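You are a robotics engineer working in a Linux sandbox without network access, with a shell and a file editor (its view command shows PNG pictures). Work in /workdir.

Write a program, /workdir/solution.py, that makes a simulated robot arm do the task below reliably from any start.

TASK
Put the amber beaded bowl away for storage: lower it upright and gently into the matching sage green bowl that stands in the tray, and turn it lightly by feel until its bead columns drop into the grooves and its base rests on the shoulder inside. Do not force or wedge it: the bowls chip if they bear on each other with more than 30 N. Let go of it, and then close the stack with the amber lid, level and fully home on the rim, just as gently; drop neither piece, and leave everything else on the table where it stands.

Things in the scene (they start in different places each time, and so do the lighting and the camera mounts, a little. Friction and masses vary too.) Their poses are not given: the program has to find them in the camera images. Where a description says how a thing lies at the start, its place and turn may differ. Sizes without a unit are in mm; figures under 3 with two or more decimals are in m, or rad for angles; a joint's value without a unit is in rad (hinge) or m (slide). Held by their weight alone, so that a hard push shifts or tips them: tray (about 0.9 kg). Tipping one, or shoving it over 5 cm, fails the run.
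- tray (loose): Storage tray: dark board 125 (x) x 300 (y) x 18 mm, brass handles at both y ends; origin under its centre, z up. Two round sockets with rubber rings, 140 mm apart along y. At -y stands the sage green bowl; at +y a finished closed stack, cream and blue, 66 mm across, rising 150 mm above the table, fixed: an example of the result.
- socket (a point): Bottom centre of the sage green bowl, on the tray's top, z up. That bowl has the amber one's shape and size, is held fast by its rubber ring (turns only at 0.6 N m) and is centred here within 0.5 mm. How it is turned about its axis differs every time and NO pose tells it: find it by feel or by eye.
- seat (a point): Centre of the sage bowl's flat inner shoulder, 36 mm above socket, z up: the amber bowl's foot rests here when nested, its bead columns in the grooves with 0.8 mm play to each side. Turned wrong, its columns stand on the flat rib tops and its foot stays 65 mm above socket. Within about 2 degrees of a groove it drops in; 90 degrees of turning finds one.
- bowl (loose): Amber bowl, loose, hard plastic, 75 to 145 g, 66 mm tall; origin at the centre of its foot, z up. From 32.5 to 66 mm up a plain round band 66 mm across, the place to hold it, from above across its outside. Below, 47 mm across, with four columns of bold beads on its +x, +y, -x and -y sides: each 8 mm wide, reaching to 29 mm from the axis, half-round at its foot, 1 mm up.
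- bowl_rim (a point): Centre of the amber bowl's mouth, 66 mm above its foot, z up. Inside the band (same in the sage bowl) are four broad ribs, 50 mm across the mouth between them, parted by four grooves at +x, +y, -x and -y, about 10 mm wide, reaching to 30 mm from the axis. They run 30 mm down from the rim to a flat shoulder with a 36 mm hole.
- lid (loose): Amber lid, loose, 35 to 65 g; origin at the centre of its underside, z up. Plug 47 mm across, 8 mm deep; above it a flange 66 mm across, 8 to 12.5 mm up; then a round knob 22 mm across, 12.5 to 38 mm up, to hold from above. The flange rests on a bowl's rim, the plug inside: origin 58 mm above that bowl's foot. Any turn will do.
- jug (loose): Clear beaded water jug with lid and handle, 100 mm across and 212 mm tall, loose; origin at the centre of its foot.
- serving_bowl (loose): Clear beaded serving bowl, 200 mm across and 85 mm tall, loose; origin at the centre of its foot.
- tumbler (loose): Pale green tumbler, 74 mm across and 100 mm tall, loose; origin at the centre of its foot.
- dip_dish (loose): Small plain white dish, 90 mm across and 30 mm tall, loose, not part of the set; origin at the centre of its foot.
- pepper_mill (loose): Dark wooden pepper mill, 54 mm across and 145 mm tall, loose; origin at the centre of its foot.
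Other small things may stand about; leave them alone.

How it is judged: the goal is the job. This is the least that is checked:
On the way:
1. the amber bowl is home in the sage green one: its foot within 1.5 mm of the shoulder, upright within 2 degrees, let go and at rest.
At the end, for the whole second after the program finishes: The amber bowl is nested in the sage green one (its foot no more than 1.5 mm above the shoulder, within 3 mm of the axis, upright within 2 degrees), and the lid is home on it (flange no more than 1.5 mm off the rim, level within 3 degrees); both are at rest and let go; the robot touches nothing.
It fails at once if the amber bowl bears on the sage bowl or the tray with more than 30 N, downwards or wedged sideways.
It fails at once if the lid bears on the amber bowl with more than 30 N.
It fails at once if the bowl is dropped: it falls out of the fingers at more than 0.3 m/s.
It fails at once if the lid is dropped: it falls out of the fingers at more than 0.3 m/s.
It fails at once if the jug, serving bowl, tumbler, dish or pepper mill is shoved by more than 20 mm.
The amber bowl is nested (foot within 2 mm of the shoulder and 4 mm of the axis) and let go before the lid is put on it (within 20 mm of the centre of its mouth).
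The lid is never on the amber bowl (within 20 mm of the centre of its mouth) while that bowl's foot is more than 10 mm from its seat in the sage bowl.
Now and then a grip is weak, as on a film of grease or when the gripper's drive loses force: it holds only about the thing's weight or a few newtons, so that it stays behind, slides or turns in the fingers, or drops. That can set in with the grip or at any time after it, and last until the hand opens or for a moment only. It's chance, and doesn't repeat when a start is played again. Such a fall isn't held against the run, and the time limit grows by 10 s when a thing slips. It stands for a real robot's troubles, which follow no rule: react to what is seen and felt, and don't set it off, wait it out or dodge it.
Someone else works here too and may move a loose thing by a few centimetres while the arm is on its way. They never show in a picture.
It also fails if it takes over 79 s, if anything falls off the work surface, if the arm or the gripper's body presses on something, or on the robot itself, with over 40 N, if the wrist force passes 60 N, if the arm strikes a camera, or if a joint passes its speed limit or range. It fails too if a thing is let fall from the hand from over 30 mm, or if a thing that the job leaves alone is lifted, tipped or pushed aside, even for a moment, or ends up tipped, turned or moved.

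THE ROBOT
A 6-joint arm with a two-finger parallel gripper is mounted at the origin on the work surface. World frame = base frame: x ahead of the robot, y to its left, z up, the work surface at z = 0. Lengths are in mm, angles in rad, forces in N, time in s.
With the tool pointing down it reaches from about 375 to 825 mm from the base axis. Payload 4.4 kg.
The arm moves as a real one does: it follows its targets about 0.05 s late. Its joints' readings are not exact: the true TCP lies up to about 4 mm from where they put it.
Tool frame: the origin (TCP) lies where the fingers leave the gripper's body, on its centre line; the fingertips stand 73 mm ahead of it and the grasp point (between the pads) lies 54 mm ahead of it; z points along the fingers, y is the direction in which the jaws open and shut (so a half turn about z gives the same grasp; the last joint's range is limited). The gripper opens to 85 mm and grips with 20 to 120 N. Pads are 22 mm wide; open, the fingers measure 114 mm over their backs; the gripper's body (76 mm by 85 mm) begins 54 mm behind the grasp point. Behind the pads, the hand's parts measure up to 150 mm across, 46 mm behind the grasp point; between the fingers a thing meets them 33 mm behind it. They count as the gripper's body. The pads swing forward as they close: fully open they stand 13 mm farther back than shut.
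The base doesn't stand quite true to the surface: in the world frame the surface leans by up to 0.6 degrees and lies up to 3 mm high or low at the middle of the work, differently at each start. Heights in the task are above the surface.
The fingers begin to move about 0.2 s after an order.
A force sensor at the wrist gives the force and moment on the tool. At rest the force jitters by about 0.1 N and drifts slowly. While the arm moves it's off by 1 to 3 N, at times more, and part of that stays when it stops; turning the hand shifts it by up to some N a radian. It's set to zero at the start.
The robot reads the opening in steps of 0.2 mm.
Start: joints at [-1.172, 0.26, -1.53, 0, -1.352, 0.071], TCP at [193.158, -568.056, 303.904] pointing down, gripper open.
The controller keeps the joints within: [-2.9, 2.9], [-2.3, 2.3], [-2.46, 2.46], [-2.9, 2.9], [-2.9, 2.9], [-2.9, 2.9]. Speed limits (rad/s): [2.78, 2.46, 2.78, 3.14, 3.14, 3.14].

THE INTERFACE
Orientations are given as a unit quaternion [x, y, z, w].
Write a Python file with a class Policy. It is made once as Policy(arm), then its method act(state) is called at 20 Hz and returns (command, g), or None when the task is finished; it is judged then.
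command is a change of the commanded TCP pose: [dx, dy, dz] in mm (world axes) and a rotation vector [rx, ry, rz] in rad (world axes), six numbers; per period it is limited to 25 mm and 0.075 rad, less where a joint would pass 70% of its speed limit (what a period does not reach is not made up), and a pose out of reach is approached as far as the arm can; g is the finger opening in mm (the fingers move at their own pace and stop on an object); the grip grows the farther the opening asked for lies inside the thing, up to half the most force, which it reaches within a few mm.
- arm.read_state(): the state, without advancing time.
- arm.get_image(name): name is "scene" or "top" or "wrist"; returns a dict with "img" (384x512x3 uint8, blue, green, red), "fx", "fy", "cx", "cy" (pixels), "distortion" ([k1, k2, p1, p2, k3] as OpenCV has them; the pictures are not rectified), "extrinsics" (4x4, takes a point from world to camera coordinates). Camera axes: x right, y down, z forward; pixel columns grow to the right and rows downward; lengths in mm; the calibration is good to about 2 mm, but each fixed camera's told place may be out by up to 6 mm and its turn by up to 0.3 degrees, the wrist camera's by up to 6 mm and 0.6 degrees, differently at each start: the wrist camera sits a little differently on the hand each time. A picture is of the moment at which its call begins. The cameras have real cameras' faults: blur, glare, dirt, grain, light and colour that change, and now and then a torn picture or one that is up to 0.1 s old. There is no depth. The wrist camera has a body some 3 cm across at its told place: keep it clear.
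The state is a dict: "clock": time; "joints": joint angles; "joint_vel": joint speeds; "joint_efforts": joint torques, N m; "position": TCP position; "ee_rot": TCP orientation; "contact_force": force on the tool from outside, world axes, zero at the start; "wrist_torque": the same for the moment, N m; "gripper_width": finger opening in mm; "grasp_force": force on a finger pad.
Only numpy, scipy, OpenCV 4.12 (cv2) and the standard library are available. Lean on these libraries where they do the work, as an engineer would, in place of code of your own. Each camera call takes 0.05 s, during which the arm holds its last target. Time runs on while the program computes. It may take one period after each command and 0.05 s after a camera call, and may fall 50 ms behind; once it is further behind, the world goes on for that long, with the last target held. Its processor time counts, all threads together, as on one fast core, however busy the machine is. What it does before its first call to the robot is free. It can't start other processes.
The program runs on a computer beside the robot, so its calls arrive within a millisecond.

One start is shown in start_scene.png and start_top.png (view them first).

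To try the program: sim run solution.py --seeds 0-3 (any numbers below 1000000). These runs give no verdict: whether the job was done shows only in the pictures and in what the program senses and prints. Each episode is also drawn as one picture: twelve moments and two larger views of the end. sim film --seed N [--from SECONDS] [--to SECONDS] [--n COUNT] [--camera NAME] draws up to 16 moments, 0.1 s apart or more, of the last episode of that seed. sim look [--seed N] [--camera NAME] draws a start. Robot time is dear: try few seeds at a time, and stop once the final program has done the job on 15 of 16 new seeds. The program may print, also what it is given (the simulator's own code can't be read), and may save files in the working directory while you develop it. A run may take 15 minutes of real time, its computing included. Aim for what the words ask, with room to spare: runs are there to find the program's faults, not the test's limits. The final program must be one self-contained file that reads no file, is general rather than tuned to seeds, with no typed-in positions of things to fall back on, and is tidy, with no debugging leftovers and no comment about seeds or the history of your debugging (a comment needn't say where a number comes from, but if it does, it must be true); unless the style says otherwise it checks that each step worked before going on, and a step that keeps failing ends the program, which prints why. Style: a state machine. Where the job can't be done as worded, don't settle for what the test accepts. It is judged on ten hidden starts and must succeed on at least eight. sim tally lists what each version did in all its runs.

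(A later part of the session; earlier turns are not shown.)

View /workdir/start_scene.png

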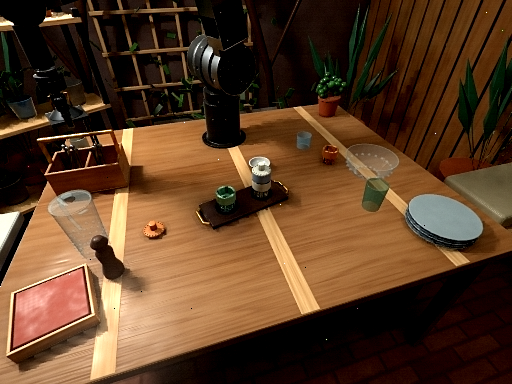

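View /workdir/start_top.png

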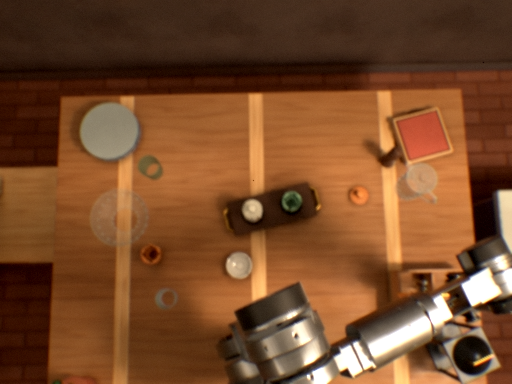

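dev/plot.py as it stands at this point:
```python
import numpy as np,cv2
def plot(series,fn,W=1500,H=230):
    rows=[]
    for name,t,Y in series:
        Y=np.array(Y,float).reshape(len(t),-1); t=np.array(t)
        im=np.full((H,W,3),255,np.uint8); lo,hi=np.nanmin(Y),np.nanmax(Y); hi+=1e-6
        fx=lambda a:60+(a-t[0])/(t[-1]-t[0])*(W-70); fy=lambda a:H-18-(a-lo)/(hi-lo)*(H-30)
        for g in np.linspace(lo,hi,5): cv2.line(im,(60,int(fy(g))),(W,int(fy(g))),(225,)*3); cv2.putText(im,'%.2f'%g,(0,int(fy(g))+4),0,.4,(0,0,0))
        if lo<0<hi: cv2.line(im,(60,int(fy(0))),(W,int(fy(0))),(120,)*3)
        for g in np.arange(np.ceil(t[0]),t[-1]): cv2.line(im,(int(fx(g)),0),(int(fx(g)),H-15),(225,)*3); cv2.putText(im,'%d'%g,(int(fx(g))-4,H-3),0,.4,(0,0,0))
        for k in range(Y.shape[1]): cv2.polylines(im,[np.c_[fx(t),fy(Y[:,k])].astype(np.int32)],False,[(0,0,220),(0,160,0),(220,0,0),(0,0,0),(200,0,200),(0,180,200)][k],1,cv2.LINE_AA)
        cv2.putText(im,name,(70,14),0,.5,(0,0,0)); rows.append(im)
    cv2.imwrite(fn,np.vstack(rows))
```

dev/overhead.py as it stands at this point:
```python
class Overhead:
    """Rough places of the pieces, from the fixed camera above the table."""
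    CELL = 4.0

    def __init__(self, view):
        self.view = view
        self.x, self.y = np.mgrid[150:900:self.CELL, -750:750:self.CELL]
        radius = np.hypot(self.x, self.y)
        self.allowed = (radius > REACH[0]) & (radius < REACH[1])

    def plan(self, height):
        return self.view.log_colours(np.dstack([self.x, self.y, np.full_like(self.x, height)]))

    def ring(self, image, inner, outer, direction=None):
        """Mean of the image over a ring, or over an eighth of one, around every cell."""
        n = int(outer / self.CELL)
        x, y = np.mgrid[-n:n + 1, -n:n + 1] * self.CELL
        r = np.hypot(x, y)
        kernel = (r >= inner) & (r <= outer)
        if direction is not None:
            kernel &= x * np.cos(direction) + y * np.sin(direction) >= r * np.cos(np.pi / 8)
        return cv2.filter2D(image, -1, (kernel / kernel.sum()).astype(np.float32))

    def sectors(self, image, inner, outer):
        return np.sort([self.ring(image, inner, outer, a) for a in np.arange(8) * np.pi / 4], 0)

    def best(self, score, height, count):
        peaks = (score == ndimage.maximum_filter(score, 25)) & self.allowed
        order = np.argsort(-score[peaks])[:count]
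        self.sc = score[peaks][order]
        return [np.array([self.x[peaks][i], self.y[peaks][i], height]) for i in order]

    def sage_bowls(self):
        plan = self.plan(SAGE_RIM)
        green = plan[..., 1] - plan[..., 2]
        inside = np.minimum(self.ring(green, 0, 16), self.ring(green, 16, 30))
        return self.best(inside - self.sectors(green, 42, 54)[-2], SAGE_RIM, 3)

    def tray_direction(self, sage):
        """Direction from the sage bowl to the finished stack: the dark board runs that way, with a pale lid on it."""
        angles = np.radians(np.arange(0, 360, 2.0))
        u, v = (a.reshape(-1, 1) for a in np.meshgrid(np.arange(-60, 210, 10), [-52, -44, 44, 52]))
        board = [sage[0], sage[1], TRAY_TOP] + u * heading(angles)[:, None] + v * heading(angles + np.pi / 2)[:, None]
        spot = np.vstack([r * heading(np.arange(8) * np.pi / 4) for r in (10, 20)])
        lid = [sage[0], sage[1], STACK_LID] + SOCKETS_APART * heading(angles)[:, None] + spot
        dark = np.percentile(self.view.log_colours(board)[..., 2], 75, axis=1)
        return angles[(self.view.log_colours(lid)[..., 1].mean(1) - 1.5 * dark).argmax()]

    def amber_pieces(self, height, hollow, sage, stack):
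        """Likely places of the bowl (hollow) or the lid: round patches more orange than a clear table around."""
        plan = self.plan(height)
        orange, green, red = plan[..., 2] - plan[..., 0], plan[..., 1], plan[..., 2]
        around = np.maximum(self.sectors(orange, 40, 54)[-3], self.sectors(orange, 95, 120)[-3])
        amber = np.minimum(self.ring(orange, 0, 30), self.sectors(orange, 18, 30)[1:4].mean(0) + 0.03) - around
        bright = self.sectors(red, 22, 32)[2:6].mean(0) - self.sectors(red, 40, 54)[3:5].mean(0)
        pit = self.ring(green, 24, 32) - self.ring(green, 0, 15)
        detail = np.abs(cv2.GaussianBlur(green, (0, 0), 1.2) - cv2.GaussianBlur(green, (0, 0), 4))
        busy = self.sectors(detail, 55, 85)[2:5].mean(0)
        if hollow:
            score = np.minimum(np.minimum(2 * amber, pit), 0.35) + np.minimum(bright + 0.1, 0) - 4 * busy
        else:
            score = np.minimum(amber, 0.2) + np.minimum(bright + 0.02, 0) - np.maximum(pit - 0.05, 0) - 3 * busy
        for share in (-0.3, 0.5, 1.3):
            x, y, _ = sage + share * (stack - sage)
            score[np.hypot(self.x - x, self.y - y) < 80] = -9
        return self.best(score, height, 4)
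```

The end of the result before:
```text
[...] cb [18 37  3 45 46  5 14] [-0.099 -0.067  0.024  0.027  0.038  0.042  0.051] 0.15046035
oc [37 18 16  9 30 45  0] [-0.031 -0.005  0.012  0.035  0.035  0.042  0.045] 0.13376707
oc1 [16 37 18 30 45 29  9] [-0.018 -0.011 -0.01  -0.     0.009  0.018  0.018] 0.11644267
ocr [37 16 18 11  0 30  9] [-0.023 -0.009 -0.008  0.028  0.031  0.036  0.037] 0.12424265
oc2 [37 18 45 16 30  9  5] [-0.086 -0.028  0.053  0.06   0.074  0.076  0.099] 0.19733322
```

```bash
cd /workdir; cat > dev/overhead.py <<'E'
class Overhead:
    """Rough places of the pieces, from the fixed camera above the table."""
    CELL = 4.0
    EIGHTHS = np.arange(8) * np.pi / 4

    def __init__(self, view):
        self.view = view
        self.x, self.y = np.mgrid[150:900:self.CELL, -750:750:self.CELL]
        radius = np.hypot(self.x, self.y)
        self.reachable = (radius > REACH[0] - 15) & (radius < REACH[1] + 15)

    def plan(self, height):
        return self.view.log_colours(np.dstack([self.x, self.y, np.full_like(self.x, height)]))

    def ring(self, image, inner, outer, direction=None):
        """Mean of the image over a ring, or over an eighth of one, around every cell."""
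        n = int(outer / self.CELL)
        x, y = np.mgrid[-n:n + 1, -n:n + 1] * self.CELL
        r = np.hypot(x, y)
        kernel = (r >= inner) & (r <= outer)
        if direction is not None:
            kernel &= x * np.cos(direction) + y * np.sin(direction) >= r * np.cos(np.pi / 8)
        return cv2.filter2D(image, -1, (kernel / kernel.sum()).astype(np.float32))

    def sectors(self, image, inner, outer):
        return np.sort([self.ring(image, inner, outer, a) for a in self.EIGHTHS], 0)

    def busy(self, plan):
        """How little the surroundings of every cell look like bare table."""
        green = plan[..., 1]
        detail = np.abs(cv2.GaussianBlur(green, (0, 0), 1.2) - cv2.GaussianBlur(green, (0, 0), 4))
        return self.sectors(detail, 55, 85)[2:5].mean(0)

    def best(self, score, height, taken=()):
        for x, y, _ in taken:
            score[np.hypot(self.x - x, self.y - y) < 75] = -np.inf
        peaks = (score == ndimage.maximum_filter(score, 25)) & self.reachable & np.isfinite(score)
        return [np.array([self.x[peaks][i], self.y[peaks][i], height]) for i in np.argsort(-score[peaks])[:3]]

    def sage_bowls(self):
        """Likely places of the sage bowl: discs greener than all around them."""
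        plan = self.plan(SAGE_RIM)
        green = plan[..., 1] - plan[..., 2]
        inside = np.minimum(self.ring(green, 0, 16), self.ring(green, 16, 30))
        return self.best(inside - self.sectors(green, 42, 54)[-2], SAGE_RIM)

    def tray_direction(self, sage):
        """Direction from the sage bowl to the finished stack: the dark board runs that way, under a pale lid."""
        angles = np.radians(np.arange(0, 360, 2.0))
        along, across = heading(angles)[:, None], heading(angles + np.pi / 2)[:, None]
        u, v = (a.reshape(-1, 1) for a in np.meshgrid(np.arange(-60, 210, 10), [-52, -44, 44, 52]))
        board = self.view.log_colours(at_height(sage, TRAY_TOP) + u * along + v * across)[..., 2]
        spot = np.vstack([r * heading(self.EIGHTHS) for r in (10, 20)])
        lid = self.view.log_colours(at_height(sage, STACK_LID) + SOCKETS_APART * along + spot)[..., 1]
        return angles[(lid.mean(1) - 1.5 * np.percentile(board, 75, axis=1)).argmax()]

    def amber_bowls(self, taken):
        """Likely places of the amber bowl: orange rings around a dark pit."""
        plan = self.plan(BOWL.top)
        orange, green, red = plan[..., 2] - plan[..., 0], plan[..., 1], plan[..., 2]
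        around = np.maximum(self.sectors(orange, 40, 54)[-3], self.sectors(orange, 95, 120)[-3])
        amber = np.minimum(self.ring(orange, 0, 30), self.sectors(orange, 18, 30)[1:4].mean(0) + 0.03) - around
        bright = self.sectors(red, 22, 32)[2:6].mean(0) - self.sectors(red, 40, 54)[3:5].mean(0)
        pit = self.ring(green, 24, 32) - self.ring(green, 0, 15)
        score = np.minimum(np.minimum(2 * amber, pit), 0.35) + np.minimum(bright + 0.1, 0) - 4 * self.busy(plan)
        return self.best(score, BOWL.top, taken)

    def amber_lids(self, taken):
        """Likely places of the lid: discs that are more orange than the table, in hue and in strength."""
        plan = self.plan(LID.top)
        score = -3 * self.busy(plan)
        strength = np.log(np.maximum(np.exp(plan[..., 2]) - np.exp(plan[..., 0]), 1) + 10)
        for image in (plan[..., 2] - plan[..., 0], strength):
            step = np.sort([self.ring(image, 16, 29, a) - self.ring(image, 38, 50, a) for a in self.EIGHTHS], 0)
            wide = self.ring(image, 0, 29) - self.sectors(image, 115, 140)[3:6].mean(0)
            score += np.minimum(np.minimum(step[1:4].mean(0), wide), 0.15)
        return self.best(score, LID.top, taken)

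    def crowding(self, place, yaws):
        """For each hand yaw, how much that is not table lies under the fingers' backs around a place."""
        def hue(points):
            colours = self.view.log_colours(at_height(place, 60) + points)
            return colours[..., 2] - colours[..., 0]

        table = np.median(hue(np.arange(50, 130, 10)[:, None, None] * heading(np.radians(np.arange(0, 360, 10)))))
        x, y = (a.reshape(-1, 1) for a in np.meshgrid(np.arange(-30, 31, 10), np.r_[-100:-49:10, 50:101:10]))
        under = hue(x * heading(yaws)[:, None] + y * heading(yaws + np.pi / 2)[:, None])
        return np.clip(table - under - 0.05, 0, 0.2).mean(1) / 0.2
E
cat > dev/policy.py <<'E'
class Trouble(Exception):
    """A step did not work out; the machine goes on in the state named."""

    def __init__(self, state, reason):
        super().__init__(reason)
        self.state = state


def hand_down(yaw, lean=(0, 0, 0)):
    return rot(lean) @ rot(yaw * UP) @ np.diag([1.0, -1.0, -1.0])


def smooth_step(u):
    u = np.clip(u, 0, 1)
    return u ** 3 * (10 - 15 * u + 6 * u * u)


def dead_band(value, width):
    size = np.linalg.norm(value)
    return value * max(size - width, 0) / max(size, 1e-9)


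class Policy:
    """Each state is a generator that yields one command per period and returns the next state."""

    def __init__(self, arm):
        self.arm = arm
        self.state = None
        self.running = None
        self.setbacks = Counter()
        self.correction = np.eye(4)       # from the wrist camera's told pose to its true one
        self.opening = FULLY_OPEN
        self.piece = BOWL
        self.holding = False
        self.guesses = {}

    def act(self, state):
        self.state = state
        if self.running is None:
            self.sent = self.hand()
            self.place, self.yaw, self.lean = state["position"].copy(), yaw_of(self.sent), np.zeros(3)
            self.running = self.survey()
        while True:
            try:
                return next(self.running), self.opening
            except StopIteration as finished:
                following = finished.value
            except Trouble as trouble:
                self.say(trouble)
                self.setbacks[trouble.state, self.piece.name] += 1
                following = trouble.state
                if self.setbacks[following, self.piece.name] > MAX_SETBACKS:
                    self.say(f"giving up: {trouble}, and it keeps going wrong")
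                    following = None
            if following is None:
                return None
            self.running = following()

    def say(self, text):
        print(f"{self.state['clock']:5.1f} s  {text}")

    # Moving

    def hand(self):
        return pose(Rotation.from_quat(self.state["ee_rot"]).as_matrix(), self.state["position"])

    def tick(self, trim=0.0):
        """One period's command, towards the wanted place, yaw and lean."""
        shift = self.place + trim - self.sent[:3, 3]
        turn = Rotation.from_matrix(hand_down(self.yaw, self.lean) @ self.sent[:3, :3].T).as_rotvec()
        shift, turn = shift - dead_band(shift, 24.5), turn - dead_band(turn, 0.074)
        self.sent = pose(rot(turn) @ self.sent[:3, :3], self.sent[:3, 3] + shift)
        yield np.r_[shift, turn]
        if self.holding and self.state["gripper_width"] < self.piece.width - 6:
            self.holding = False
            raise Trouble(self.recover, f"the {self.piece.name} has left the fingers")

    def wait(self, seconds):
        for _ in range(round(seconds / PERIOD)):
            yield from self.tick()

    def settle(self, longest=0.6):
        yield from self.wait(0.1)
        for _ in range(round(longest / PERIOD)):
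            if np.abs(self.state["joint_vel"]).max() < 0.012:
                return
            yield from self.tick()

    def glide(self, *legs, guard=None):
        """Minimum-jerk legs (place, yaw, pace), each begun as the one before dies away.

        Returns False if it stopped because the force changed by more than guard.
        """
        start = np.r_[self.place, self.yaw]
        plan, last, begin, end = [], start, 0.0, 0.0
        for place, yaw, (speed, acceleration) in legs:
            change = np.r_[place, yaw] - last
            distance, turn = np.linalg.norm(change[:3]), abs(change[3])
            if distance < 0.05 and turn < 1e-3:
                continue
            time = max(1.875 * distance / speed, np.sqrt(5.8 * distance / acceleration),
                       1.875 * turn / TURN_SPEED, np.sqrt(5.8 * turn / TURN_ACCELERATION), 0.3)
            begin = end - (0.35 * min(time, plan[-1][2]) if plan else 0)
            plan.append((change, begin, time))
            last, end = last + change, begin + time
        calm = self.state["contact_force"].copy()
        for t in np.arange(PERIOD, end + PERIOD, PERIOD):
            now = start + sum(change * smooth_step((t - begin) / time) for change, begin, time in plan)
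            self.place, self.yaw = now[:3], now[3]
            yield from self.tick()
            if guard and np.linalg.norm(self.state["contact_force"] - calm) > guard:
                self.place = self.state["position"] + 3 * UP
                return False
        return True

    def fly(self, place, yaw, pace=None):
        """To a place by way of a height at which the empty hand clears everything."""
        legs = [(at_height(self.place, max(self.place[2], CLEAR_HEIGHT)), self.yaw, BRISK),
                (at_height(place, max(place[2], CLEAR_HEIGHT)), yaw, BRISK),
                (place, yaw, pace or STEADY)]
        yield from self.glide(*legs)
        yield from self.settle()

    def lookout(self, target, yaw, height, back):
        """The hand's place for looking at a target, drawn back so that the camera is nearer above it."""
        place = at_height(target, height) - back * heading(yaw)
        radius = np.hypot(*place[:2])
        place[:2] *= np.clip(radius, REACH[0] + 5, REACH[1] - 20) / radius
        return place

    def open_hand(self, opening):
        self.holding = False
        self.opening = opening
        for _ in range(30):
            yield from self.tick()
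            if self.state["gripper_width"] > min(opening - 3, self.piece.width + 10):
                return

    # Seeing

    def wrist_view(self):
        view = View(self.arm.get_image("wrist"), self.correction)
        view.hand = np.linalg.inv(view.shot["extrinsics"]) @ np.linalg.inv(self.mount)
        return view

    def find(self, outline, sage, guess, reach, heights=None, tries=3):
        """A sighting, by the wrist camera, of a sage or an amber piece near guess, or None."""
        for _ in range(tries):
            view = self.wrist_view()
            for height in heights or [guess[2]]:
                for start in propose(view, outline, at_height(guess, height), reach, 2):
                    seen = fit(view, outline, start)
                    blue, green, red = seen.colour
                    coloured = green > red if sage else red > blue + 0.15 and red > green
                    self.note("find", view, outline, seen)
                    if seen.support > 0.55 and seen.marked > 0.5 and coloured:
                        seen.view = view
                        return seen
        return None

    def find_held(self):
        """The pose of the held piece's top face in the tool frame, or None."""
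        piece = self.piece
        found = []
        for _ in range(4):
            view = self.wrist_view()
            start = view.hand @ self.held
            seen = fit(view, piece.outline, start, 0.01, seen=piece.in_sight(self.held))
            self.note("held", view, piece.outline, seen)
            if seen.support > 0.55:
                found.append(np.linalg.inv(view.hand) @ seen.pose)
            if len(found) == 2:
                return mean_pose(found)
        return None

    def note(self, *args):
        pass

    # States

    def survey(self):
        """Rough places of everything, from above."""
        self.mount = np.linalg.inv(self.hand()) @ np.linalg.inv(self.arm.get_image("wrist")["extrinsics"])
        shots = [self.arm.get_image("top") for _ in range(3)]
        image = cv2.GaussianBlur(np.median([s["img"] for s in shots], 0), (0, 0), 0.7)
        self.overhead = Overhead(View({**shots[0], "img": image}))
        self.sage_guesses = self.overhead.sage_bowls()
        yield from self.tick()
        return self.calibrate

    def calibrate(self):
        """Look at the sage bowl from several poses to learn how the camera really sits on the hand."""
        guess = self.sage_guesses[0]
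        self.tray = self.overhead.tray_direction(guess)
        facing = np.arctan2(guess[1], guess[0])
        self.square = facing + wrap(self.tray + np.pi / 2 - facing, np.pi)
        sightings = []
        for turn, height, back in CALIBRATION_VIEWS:
            yaw = self.square + turn
            place = self.lookout(guess, yaw, height, back)
            if sightings:
                yield from self.glide((place, yaw, STEADY))
                yield from self.settle()
            else:
                yield from self.fly(place, yaw)
            seen = self.find(BOWL_TOP, True, guess, 60 if sightings else 110)
            if seen is None:
                if not sightings:
                    self.sage_guesses.append(self.sage_guesses.pop(0))
                raise Trouble(self.calibrate, "the sage bowl is not where it was expected")
            sightings.append(seen)
            guess = self.sage_guesses[0] = seen.pose[:3, 3]
        change, centre, misfit = hand_eye(sightings)
        self.say(f"cal {change[:3, 3].round(2)} {Rotation.from_matrix(change[:3, :3]).as_rotvec(degrees=True).round(2)} {centre.round(1)} misfit {misfit:.2f}")
        if misfit > 0.8:
            raise Trouble(self.calibrate, "the views of the sage bowl disagree")
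        self.correction = self.correction @ change
        self.mouth = pose(seen.pose[:3, :3], centre)
        self.guesses[BOWL.name] = self.overhead.amber_bowls(self.tray_places())
        return self.search

    def tray_places(self):
        return [self.mouth[:3, 3] + d * heading(self.tray) for d in (-40, 30, 110, 180)]

    def search(self):
        """From a safe height, confirm one of the likely places of the piece."""
        piece = self.piece
        guesses = self.guesses[piece.name]
        while guesses:
            guess = guesses.pop(0)
            yaw = self.grasp_yaw(guess)
            yield from self.fly(self.lookout(guess, yaw, CLEAR_HEIGHT, 30), yaw)
            self.seen = self.find(piece.outline, False, guess, 130, tries=2)
            if self.seen:
                return self.approach
        self.say(f"giving up: the {piece.name} is nowhere to be seen standing upright")
        return None

    def grasp_yaw(self, place):
        yaws = self.square + np.radians(np.arange(-80, 81, 5.0))
        return yaws[(self.overhead.crowding(place, yaws) + 0.08 * (yaws - self.square) ** 2).argmin()]

    def approach(self):
        """Hover just above the piece until it is seen centred between the fingers."""
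        piece = self.piece
        self.opening = piece.opening
        for _ in range(3):
            centre = self.seen.pose[:3, 3]
            yaw = self.yaw
            if piece is BOWL:
                yaw += wrap(yaw_of(self.seen.pose) + FACET / 2 - yaw, FACET)
            place = centre + piece.hover * UP
            yield from self.glide((place, yaw, STEADY))
            yield from self.settle()
            self.seen = self.find(piece.outline, False, centre, 70)
            if self.seen is None:
                self.guesses[piece.name].insert(0, centre)
                raise Trouble(self.search, f"lost sight of the {piece.name}")
            if np.linalg.norm((self.seen.pose[:3, 3] - centre)[:2]) < 4:
                return self.grasp
        raise Trouble(self.approach, f"the {piece.name} does not stay put")

    def grasp(self):
        piece = self.piece
        self.origin = self.seen.pose[:3, 3]
        if not (yield from self.glide((self.origin + piece.depth * UP, self.yaw, GENTLE), guard=7)):
            raise Trouble(self.recover, f"touched something on the way down to the {piece.name}")
        yield from self.wait(0.1)
        self.opening = piece.width - 12
        yield from self.wait(0.4)
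        widths = []
        while len(widths) < 4 or (np.ptp(widths[-4:]) > 0.3 and len(widths) < 40):
            yield from self.tick()
            widths.append(self.state["gripper_width"])
        self.say(f"grip {widths[-1]:.1f} {self.state['grasp_force']:.1f}")
        if abs(widths[-1] - piece.width) > 4:
            raise Trouble(self.recover, f"the fingers did not close on the {piece.name}")
        self.held = np.linalg.inv(self.hand()) @ self.seen.pose
        self.show_held()
        self.held[1, 3] = 0
        held = self.find_held()
        if held is not None:
            self.held = held
        self.show_held()
        self.holding = True
        return self.carry

    def show_held(self):
        self.say(f"held {self.held[:3, 3].round(2)} tilt {np.degrees(self.held[:2, 2]).round(2)} yaw {np.degrees(yaw_of(self.held)):.2f}")

    def mating_yaw(self):
        """The hand yaw, as square to the tray as may be, at which the held piece fits the mouth."""
        if self.piece is LID:
            return self.yaw + wrap(self.square - self.yaw, np.pi)
        bowl = yaw_of(pose(hand_down(self.square)) @ self.held)
        return self.square + wrap(yaw_of(self.mouth) - bowl, np.pi / 2)

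    def carry(self):
        """Lift the piece and take it, around the finished stack, to just short of the mouth."""
        piece = self.piece
        yaw = self.mating_yaw() if piece is BOWL else self.square
        mouth = self.mouth[:3, 3]
        height = mouth[2] + APPROACH_GAP + piece.top + self.held[2, 3]
        goal = self.lookout(mouth, yaw, height, LOOK_BACK)
        legs = [(at_height(self.place, height), self.yaw, STEADY)]
        stack = at_height(mouth + SOCKETS_APART * heading(self.tray), height)
        via = detour(legs[0][0], goal, stack, STACK_BERTH)
        if via is not None:
            legs.append((via, (self.yaw + yaw) / 2, CARRYING))
        yield from self.glide(*legs, (goal, yaw, CARRYING))
        yield from self.settle()
        return self.aim

    def aim(self):
        """See the held piece and the mouth through the same camera, so that its errors cancel."""
        piece = self.piece
        held = self.find_held()
        if held is None:
            raise Trouble(None, f"cannot make out the {piece.name} in the fingers")
        self.held = held
        self.show_held()
        sightings = [self.find(BOWL_TOP, piece is BOWL, self.mouth[:3, 3], 50) for _ in range(2)]
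        if None in sightings:
            raise Trouble(None, "cannot make out the mouth")
        self.say(f"mouth was {self.mouth[:3, 3].round(2)} {np.degrees(wrap(yaw_of(self.mouth), np.pi / 2)):.2f}")
        self.mouth = mean_pose([s.pose for s in sightings], np.pi / 2)
        self.say(f"mouth now {self.mouth[:3, 3].round(2)} {np.degrees(wrap(yaw_of(self.mouth), np.pi / 2)):.2f}")
        yield from self.tick()
        return self.lower

    def foot(self, hand):
        return apply(hand @ self.held, -self.piece.top * UP)

    def lower(self):
        """Creep down into the mouth, giving way to side forces, until the piece meets something."""
        piece = self.piece
        mouth = self.mouth[:3, 3]
        yaw = self.yaw
        if piece is BOWL:
            yaw += wrap(yaw_of(self.mouth) - yaw_of(pose(hand_down(yaw, self.lean)) @ self.held), np.pi / 2)
        entry = mouth - self.foot(pose(hand_down(yaw, self.lean)))
        yield from self.glide((entry + (APPROACH_GAP - 3) * UP, yaw, GENTLE))
        forces, torques = [], []
        trim = np.zeros(3)
        while True:
            depth = mouth[2] - self.foot(self.hand())[2]
            if depth < -3 or not forces:
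                forces.append(self.state["contact_force"]), torques.append(self.state["wrist_torque"])
            force = self.state["contact_force"] - np.median(forces[-10:], 0)
            torque = self.state["wrist_torque"] - np.median(torques[-10:], 0)
            error = (self.foot(pose(hand_down(self.yaw, self.lean), self.place)) - self.foot(self.hand())) * LEVEL
            trim += 0.3 * (error - trim)
            self.trace(depth, error, force, torque)
            if force[2] > TOUCH or np.linalg.norm(force) > 2 * TOUCH or depth > piece.sink + 4:
                break
            near = abs(depth - 1) < 5 or depth > piece.sink - 4
            speed = 5 if near else 11
            if -4 < depth < -1.5 and np.linalg.norm(error) > 0.35:
                speed = 1.5
            self.place = self.place - speed * PERIOD * UP + 0.03 * dead_band(force * LEVEL, 1.2)
            yield from self.tick(trim)
        self.place = at_height(self.place, self.state["position"][2] + 0.5)
        self.say(f"stopped at depth {depth:.2f} force {force.round(1)} torque {torque.round(3)}")
        yield from self.wait(0.3)
        if abs(depth - piece.sink) > 3:
            raise Trouble(None, "blocked")
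        return self.release

    def trace(self, *args):
        pass

    def release(self):
        piece = self.piece
        self.held = self.find_held() if 1 else None
        self.show_held()
        yield from self.open_hand(piece.opening)
        yield from self.glide((self.place + (piece.hover - piece.depth) * UP, self.yaw, STEADY))
        yield from self.settle()
        return self.check

    def check(self):
        """See that the piece, let go, sits at the height and in the place it should."""
        piece = self.piece
        home = self.mouth[:3, 3] + (piece.top - piece.sink) * UP
        seen = self.find(piece.outline, False, home, 40)
        if seen is None:
            raise Trouble(None, f"cannot see the {piece.name}")
        self.say(f"check {(seen.pose[:3, 3] - home).round(2)} {np.degrees(wrap(yaw_of(seen.pose) - yaw_of(self.mouth), np.pi / 2)):.2f}")
        yield from self.tick()
        if piece is LID:
            return None
        self.piece, self.mouth = LID, seen.pose
        self.guesses[LID.name] = self.overhead.amber_lids(self.tray_places() + [self.origin])
        return self.search

    def recover(self):
        yield from self.wait(1)
        self.wrist_view()
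        return None
E
cat > dev/consts.py <<'E'
PERIOD = 0.05
REACH = (375, 825)
FULLY_OPEN = 85
TRAY_TOP = 18
SAGE_RIM = TRAY_TOP + 66
STACK_LID = 125
SOCKETS_APART = 140
FACET = np.radians(15)
LEVEL = np.array([1.0, 1.0, 0.0])

CLEAR_HEIGHT = 295
APPROACH_GAP = 18
LOOK_BACK = 62
STACK_BERTH = 115
CALIBRATION_VIEWS = ((-0.7, CLEAR_HEIGHT, 45), (-0.7, 225, 75), (-0.7, 225, 5), (0.7, 225, 45))
BRISK, CARRYING, STEADY, GENTLE = (460, 900), (320, 500), (250, 450), (120, 220)
TURN_SPEED, TURN_ACCELERATION = 1.4, 4.0
TOUCH = 4.0
MAX_SETBACKS = 3


@dataclass
class Piece:
    name: str
    outline: Outline
    top: float
    width: float
    opening: float
    depth: float
    hover: float
    sink: float

    def in_sight(self, held):
        x, y, _ = apply(held, self.outline.points).T
        return x > (-99 if self is BOWL else 8)


BOWL = Piece("amber bowl", BOWL_TOP, top=66, width=66, opening=FULLY_OPEN, depth=42, hover=85, sink=30)
LID = Piece("lid", LID_TOP, top=12.5, width=22, opening=52, depth=79, hover=118, sink=8)


def at_height(point, height):
    return np.array([point[0], point[1], height], float)


def mean_pose(poses, period=2 * np.pi):
    first = poses[0][:3, :3]
    turns = [T[:3, :3] @ rot(np.round(yaw_of(T[:3, :3].T @ first) / period) * period * UP) for T in poses]
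    return pose(Rotation.from_matrix(turns).mean().as_matrix(), np.mean([T[:3, 3] for T in poses], 0))


def detour(start, goal, obstacle, berth):
    """A waypoint that keeps a level path a berth away from an obstacle, or None if it needs none."""
    way = goal - start
    share = (obstacle - start) @ way / max(way @ way, 1)
    aside = start + share * way - obstacle
    if not 0 < share < 1 or np.linalg.norm(aside) > berth:
        return None
    side = np.cross(UP, way) / np.linalg.norm(way)
    return obstacle + 1.2 * berth * side * (1 if aside @ side > 0 else -1)


def hand_eye(sightings):
    """The change of the camera's mount that best brings sightings of one fixed point together."""
    cameras = [s.view.camera for s in sightings]
    points = [apply(s.view.to_camera, s.pose[:3, 3]) for s in sightings]

    def gaps(x):
        return np.array([apply(T @ pose(rot(x[3:6]), x[:3]), p) - x[6:] for T, p in zip(cameras, points)])

    def weighted(x):
        return np.r_[(gaps(x) / [0.15, 0.15, 0.7]).ravel(), x[:3] / 3, x[3:6] / 0.006]

    x = least_squares(weighted, np.r_[np.zeros(6), sightings[-1].pose[:3, 3]]).x
    return pose(rot(x[3:6]), x[:3]), x[6:], np.linalg.norm(gaps(x)[:, :2], axis=1).max()
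E
cat > dev/wrap.py <<'E'

import pickle as _pk
class _Arm:
    def __init__(s,arm): s.arm=arm; s.shots=[]
    def read_state(s): return s.arm.read_state()
    def get_image(s,n):
        im=s.arm.get_image(n); s.shots.append((n,s.arm.read_state(),im)); return im
_Base=Policy
class Policy(_Base):
    def __init__(s,arm):
        super().__init__(_Arm(arm)); s.L=[]; s.N=[]; s.T=[]; s.names=[]
    def note(s,tag,view,outline,seen):
        s.N.append((tag,s.state['clock'],view.shot,s.correction,outline is BOWL_TOP,seen.pose,seen.support,seen.marked,seen.colour,seen.dbg,view.hand))
    def trace(s,*a): s.T.append((s.state['clock'],*a))
    def act(s,st):
        try: r=super().act(st)
        except Exception:
            import traceback; print(traceback.format_exc()); r=None
        nm=s.running.__name__
        if not s.names or s.names[-1][0]!=nm: s.names.append((nm,round(st['clock'],1)))
        s.L.append((st,s.sent.copy(),s.opening,nm))
        if r is None or (st['clock']>78 and not hasattr(s,'dumped')):
            s.dumped=1
            import glob
            k=len(glob.glob('/workdir/data/run_*.pkl'))
            print('dump',k,' '.join('%s@%s'%n for n in s.names))
            _pk.dump(dict(L=s.L,N=s.N,T=s.T,shots=s.arm.shots),open('/workdir/data/run_%d.pkl'%k,'wb'))
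        return r
E
cat > dev/show.py <<'E'
import sys,pickle,cv2,numpy as np
sys.path.insert(0,'dev'); from plot import plot
d=pickle.load(open('data/run_%s.pkl'%sys.argv[1],'rb'))
N=d['N']; I=[]; last=None
t0,t1=(float(sys.argv[2]),float(sys.argv[3])) if len(sys.argv)>2 else (0,99)
for tag,t,shot,corr,isb,P,sup,mk,col,(tg,good,gap),hand in N:
    if (tag,t)==last and sup>.6 or not t0<=t<=t1: continue
    last=(tag,t)
    im=shot['img'].copy()
    for p,g in zip(tg,good): cv2.circle(im,(int(p[0]+.5),int(p[1]+.5)),1 if not g else 0,(255,0,0) if g else (0,0,255),-1)
    cv2.putText(im,'%s %.1f %.2f %.2f'%(tag,t,sup,mk),(3,18),0,.6,(255,255,255),2); I.append(im)
I=I[:20]
while len(I)%4: I.append(I[0]*0)
if I: cv2.imwrite('m1.png',np.vstack([np.hstack(I[i:i+4]) for i in range(0,len(I),4)]))
L=[l for l in d['L'] if t0<=l[0]['clock']<=t1]; t=np.array([l[0]['clock'] for l in L]); g=lambda k:np.array([l[0][k] for l in L])
S=[('F',t,g('contact_force')),('M',t,g('wrist_torque')),('width, grasp',t,np.c_[g('gripper_width'),g('grasp_force')]),('z',t,g('position')[:,2]),('track',t,(g('position')-np.roll([l[1][:3,3] for l in L],2,0)).clip(-6,6))]
T=[a for a in d['T'] if t0<=a[0]<=t1]
if T:
    k=np.arange(len(T))*.05
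    S+=[('depth',k,[a[1] for a in T]),('err',k,np.array([a[2][:2] for a in T]).clip(-1.5,1.5)),('force',k,[a[3] for a in T]),('torque',k,[a[4] for a in T])]
plot(S,'m2.png',H=170)
E
cat > dev/build.sh <<'E'
cd /workdir; (echo "from collections import Counter"; cat dev/vision.py dev/consts.py dev/overhead.py dev/policy.py dev/wrap.py) > dev/run.py
E
sh dev/build.sh; sim run dev/run.py --seeds 1; python3 dev/show.py 0
```

View /workdir/m1.png

View /workdir/m2.png

```text
seed 1: ran (46.74 s, 0.49 s of it while the program computed)
  peaks (forces smoothed over 0.04 s; joint_speed as a share of its limit): {'wrist_N': 33.82, 'joint_speed': 0.46}
  printed:
      7.9 s  cal [ 4.05 -2.23 -0.87] [0.   0.   0.32] [709.9 -63.4  83.6] misfit 0.12
     14.2 s  grip 64.8 61.9
     14.2 s  held [-0.24 -0.58 42.38] tilt [ 0.03 -0.29] yaw 7.25
     14.2 s  held [ 5.000e-01 -1.000e-02  4.196e+01] tilt [0.44 0.03] yaw 7.46
     18.1 s  held [ 4.500e-01 -1.000e-02  4.209e+01] tilt [0.5  0.33] yaw 7.55
     18.1 s  mouth was [709.88 -63.38  83.55] 1.25
     18.1 s  mouth now [709.93 -63.44  83.49] 0.93
     27.1 s  stopped at depth 30.71 force [2.7 0.2 5.4] torque [ 0.032 -0.518 -0.003]
     27.4 s  held [ 4.200e-01 -3.000e-02  4.215e+01] tilt [0.54 0.22] yaw 7.47
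     28.7 s  check [-0.37 -0.2  -0.7 ] 0.28
     34.6 s  grip 19.7 58.6
     34.6 s  held [-0.4  -0.42 79.9 ] tilt [0.39 0.17] yaw 14.99
     34.6 s  held [ 0.25  0.11 79.54] tilt [0.56 0.16] yaw 14.96
     37.3 s  held [2.000e-02 8.000e-02 7.999e+01] tilt [0.83 0.27] yaw 14.98
     37.3 s  mouth was [709.56 -63.64 118.79] 1.21
     37.3 s  mouth now [709.5  -63.88 119.4 ] 1.07
     43.8 s  stopped at depth 10.51 force [ 4.2  0.2 32.8] torque [ 0.048 -0.747  0.001]
     44.1 s  held [ 1.000e-02 -8.000e-02  7.978e+01] tilt [0.84 0.27] yaw 15.25
     45.3 s  check [ 0.69 -0.16 -1.56] -0.03
    dump 0 survey@0.0 calibrate@0.3 search@7.9 approach@10.7 grasp@12.3 carry@14.2 aim@18.1 lower@18.3 release@27.4 check@28.7 search@28.8 approach@31.2 grasp@32.8 carry@34.6 aim@37.3 lower@37.6 release@44.1 check@45.3
seed 1 drawn, picture: /workdir/pics/film_5_1.png
1 run
```

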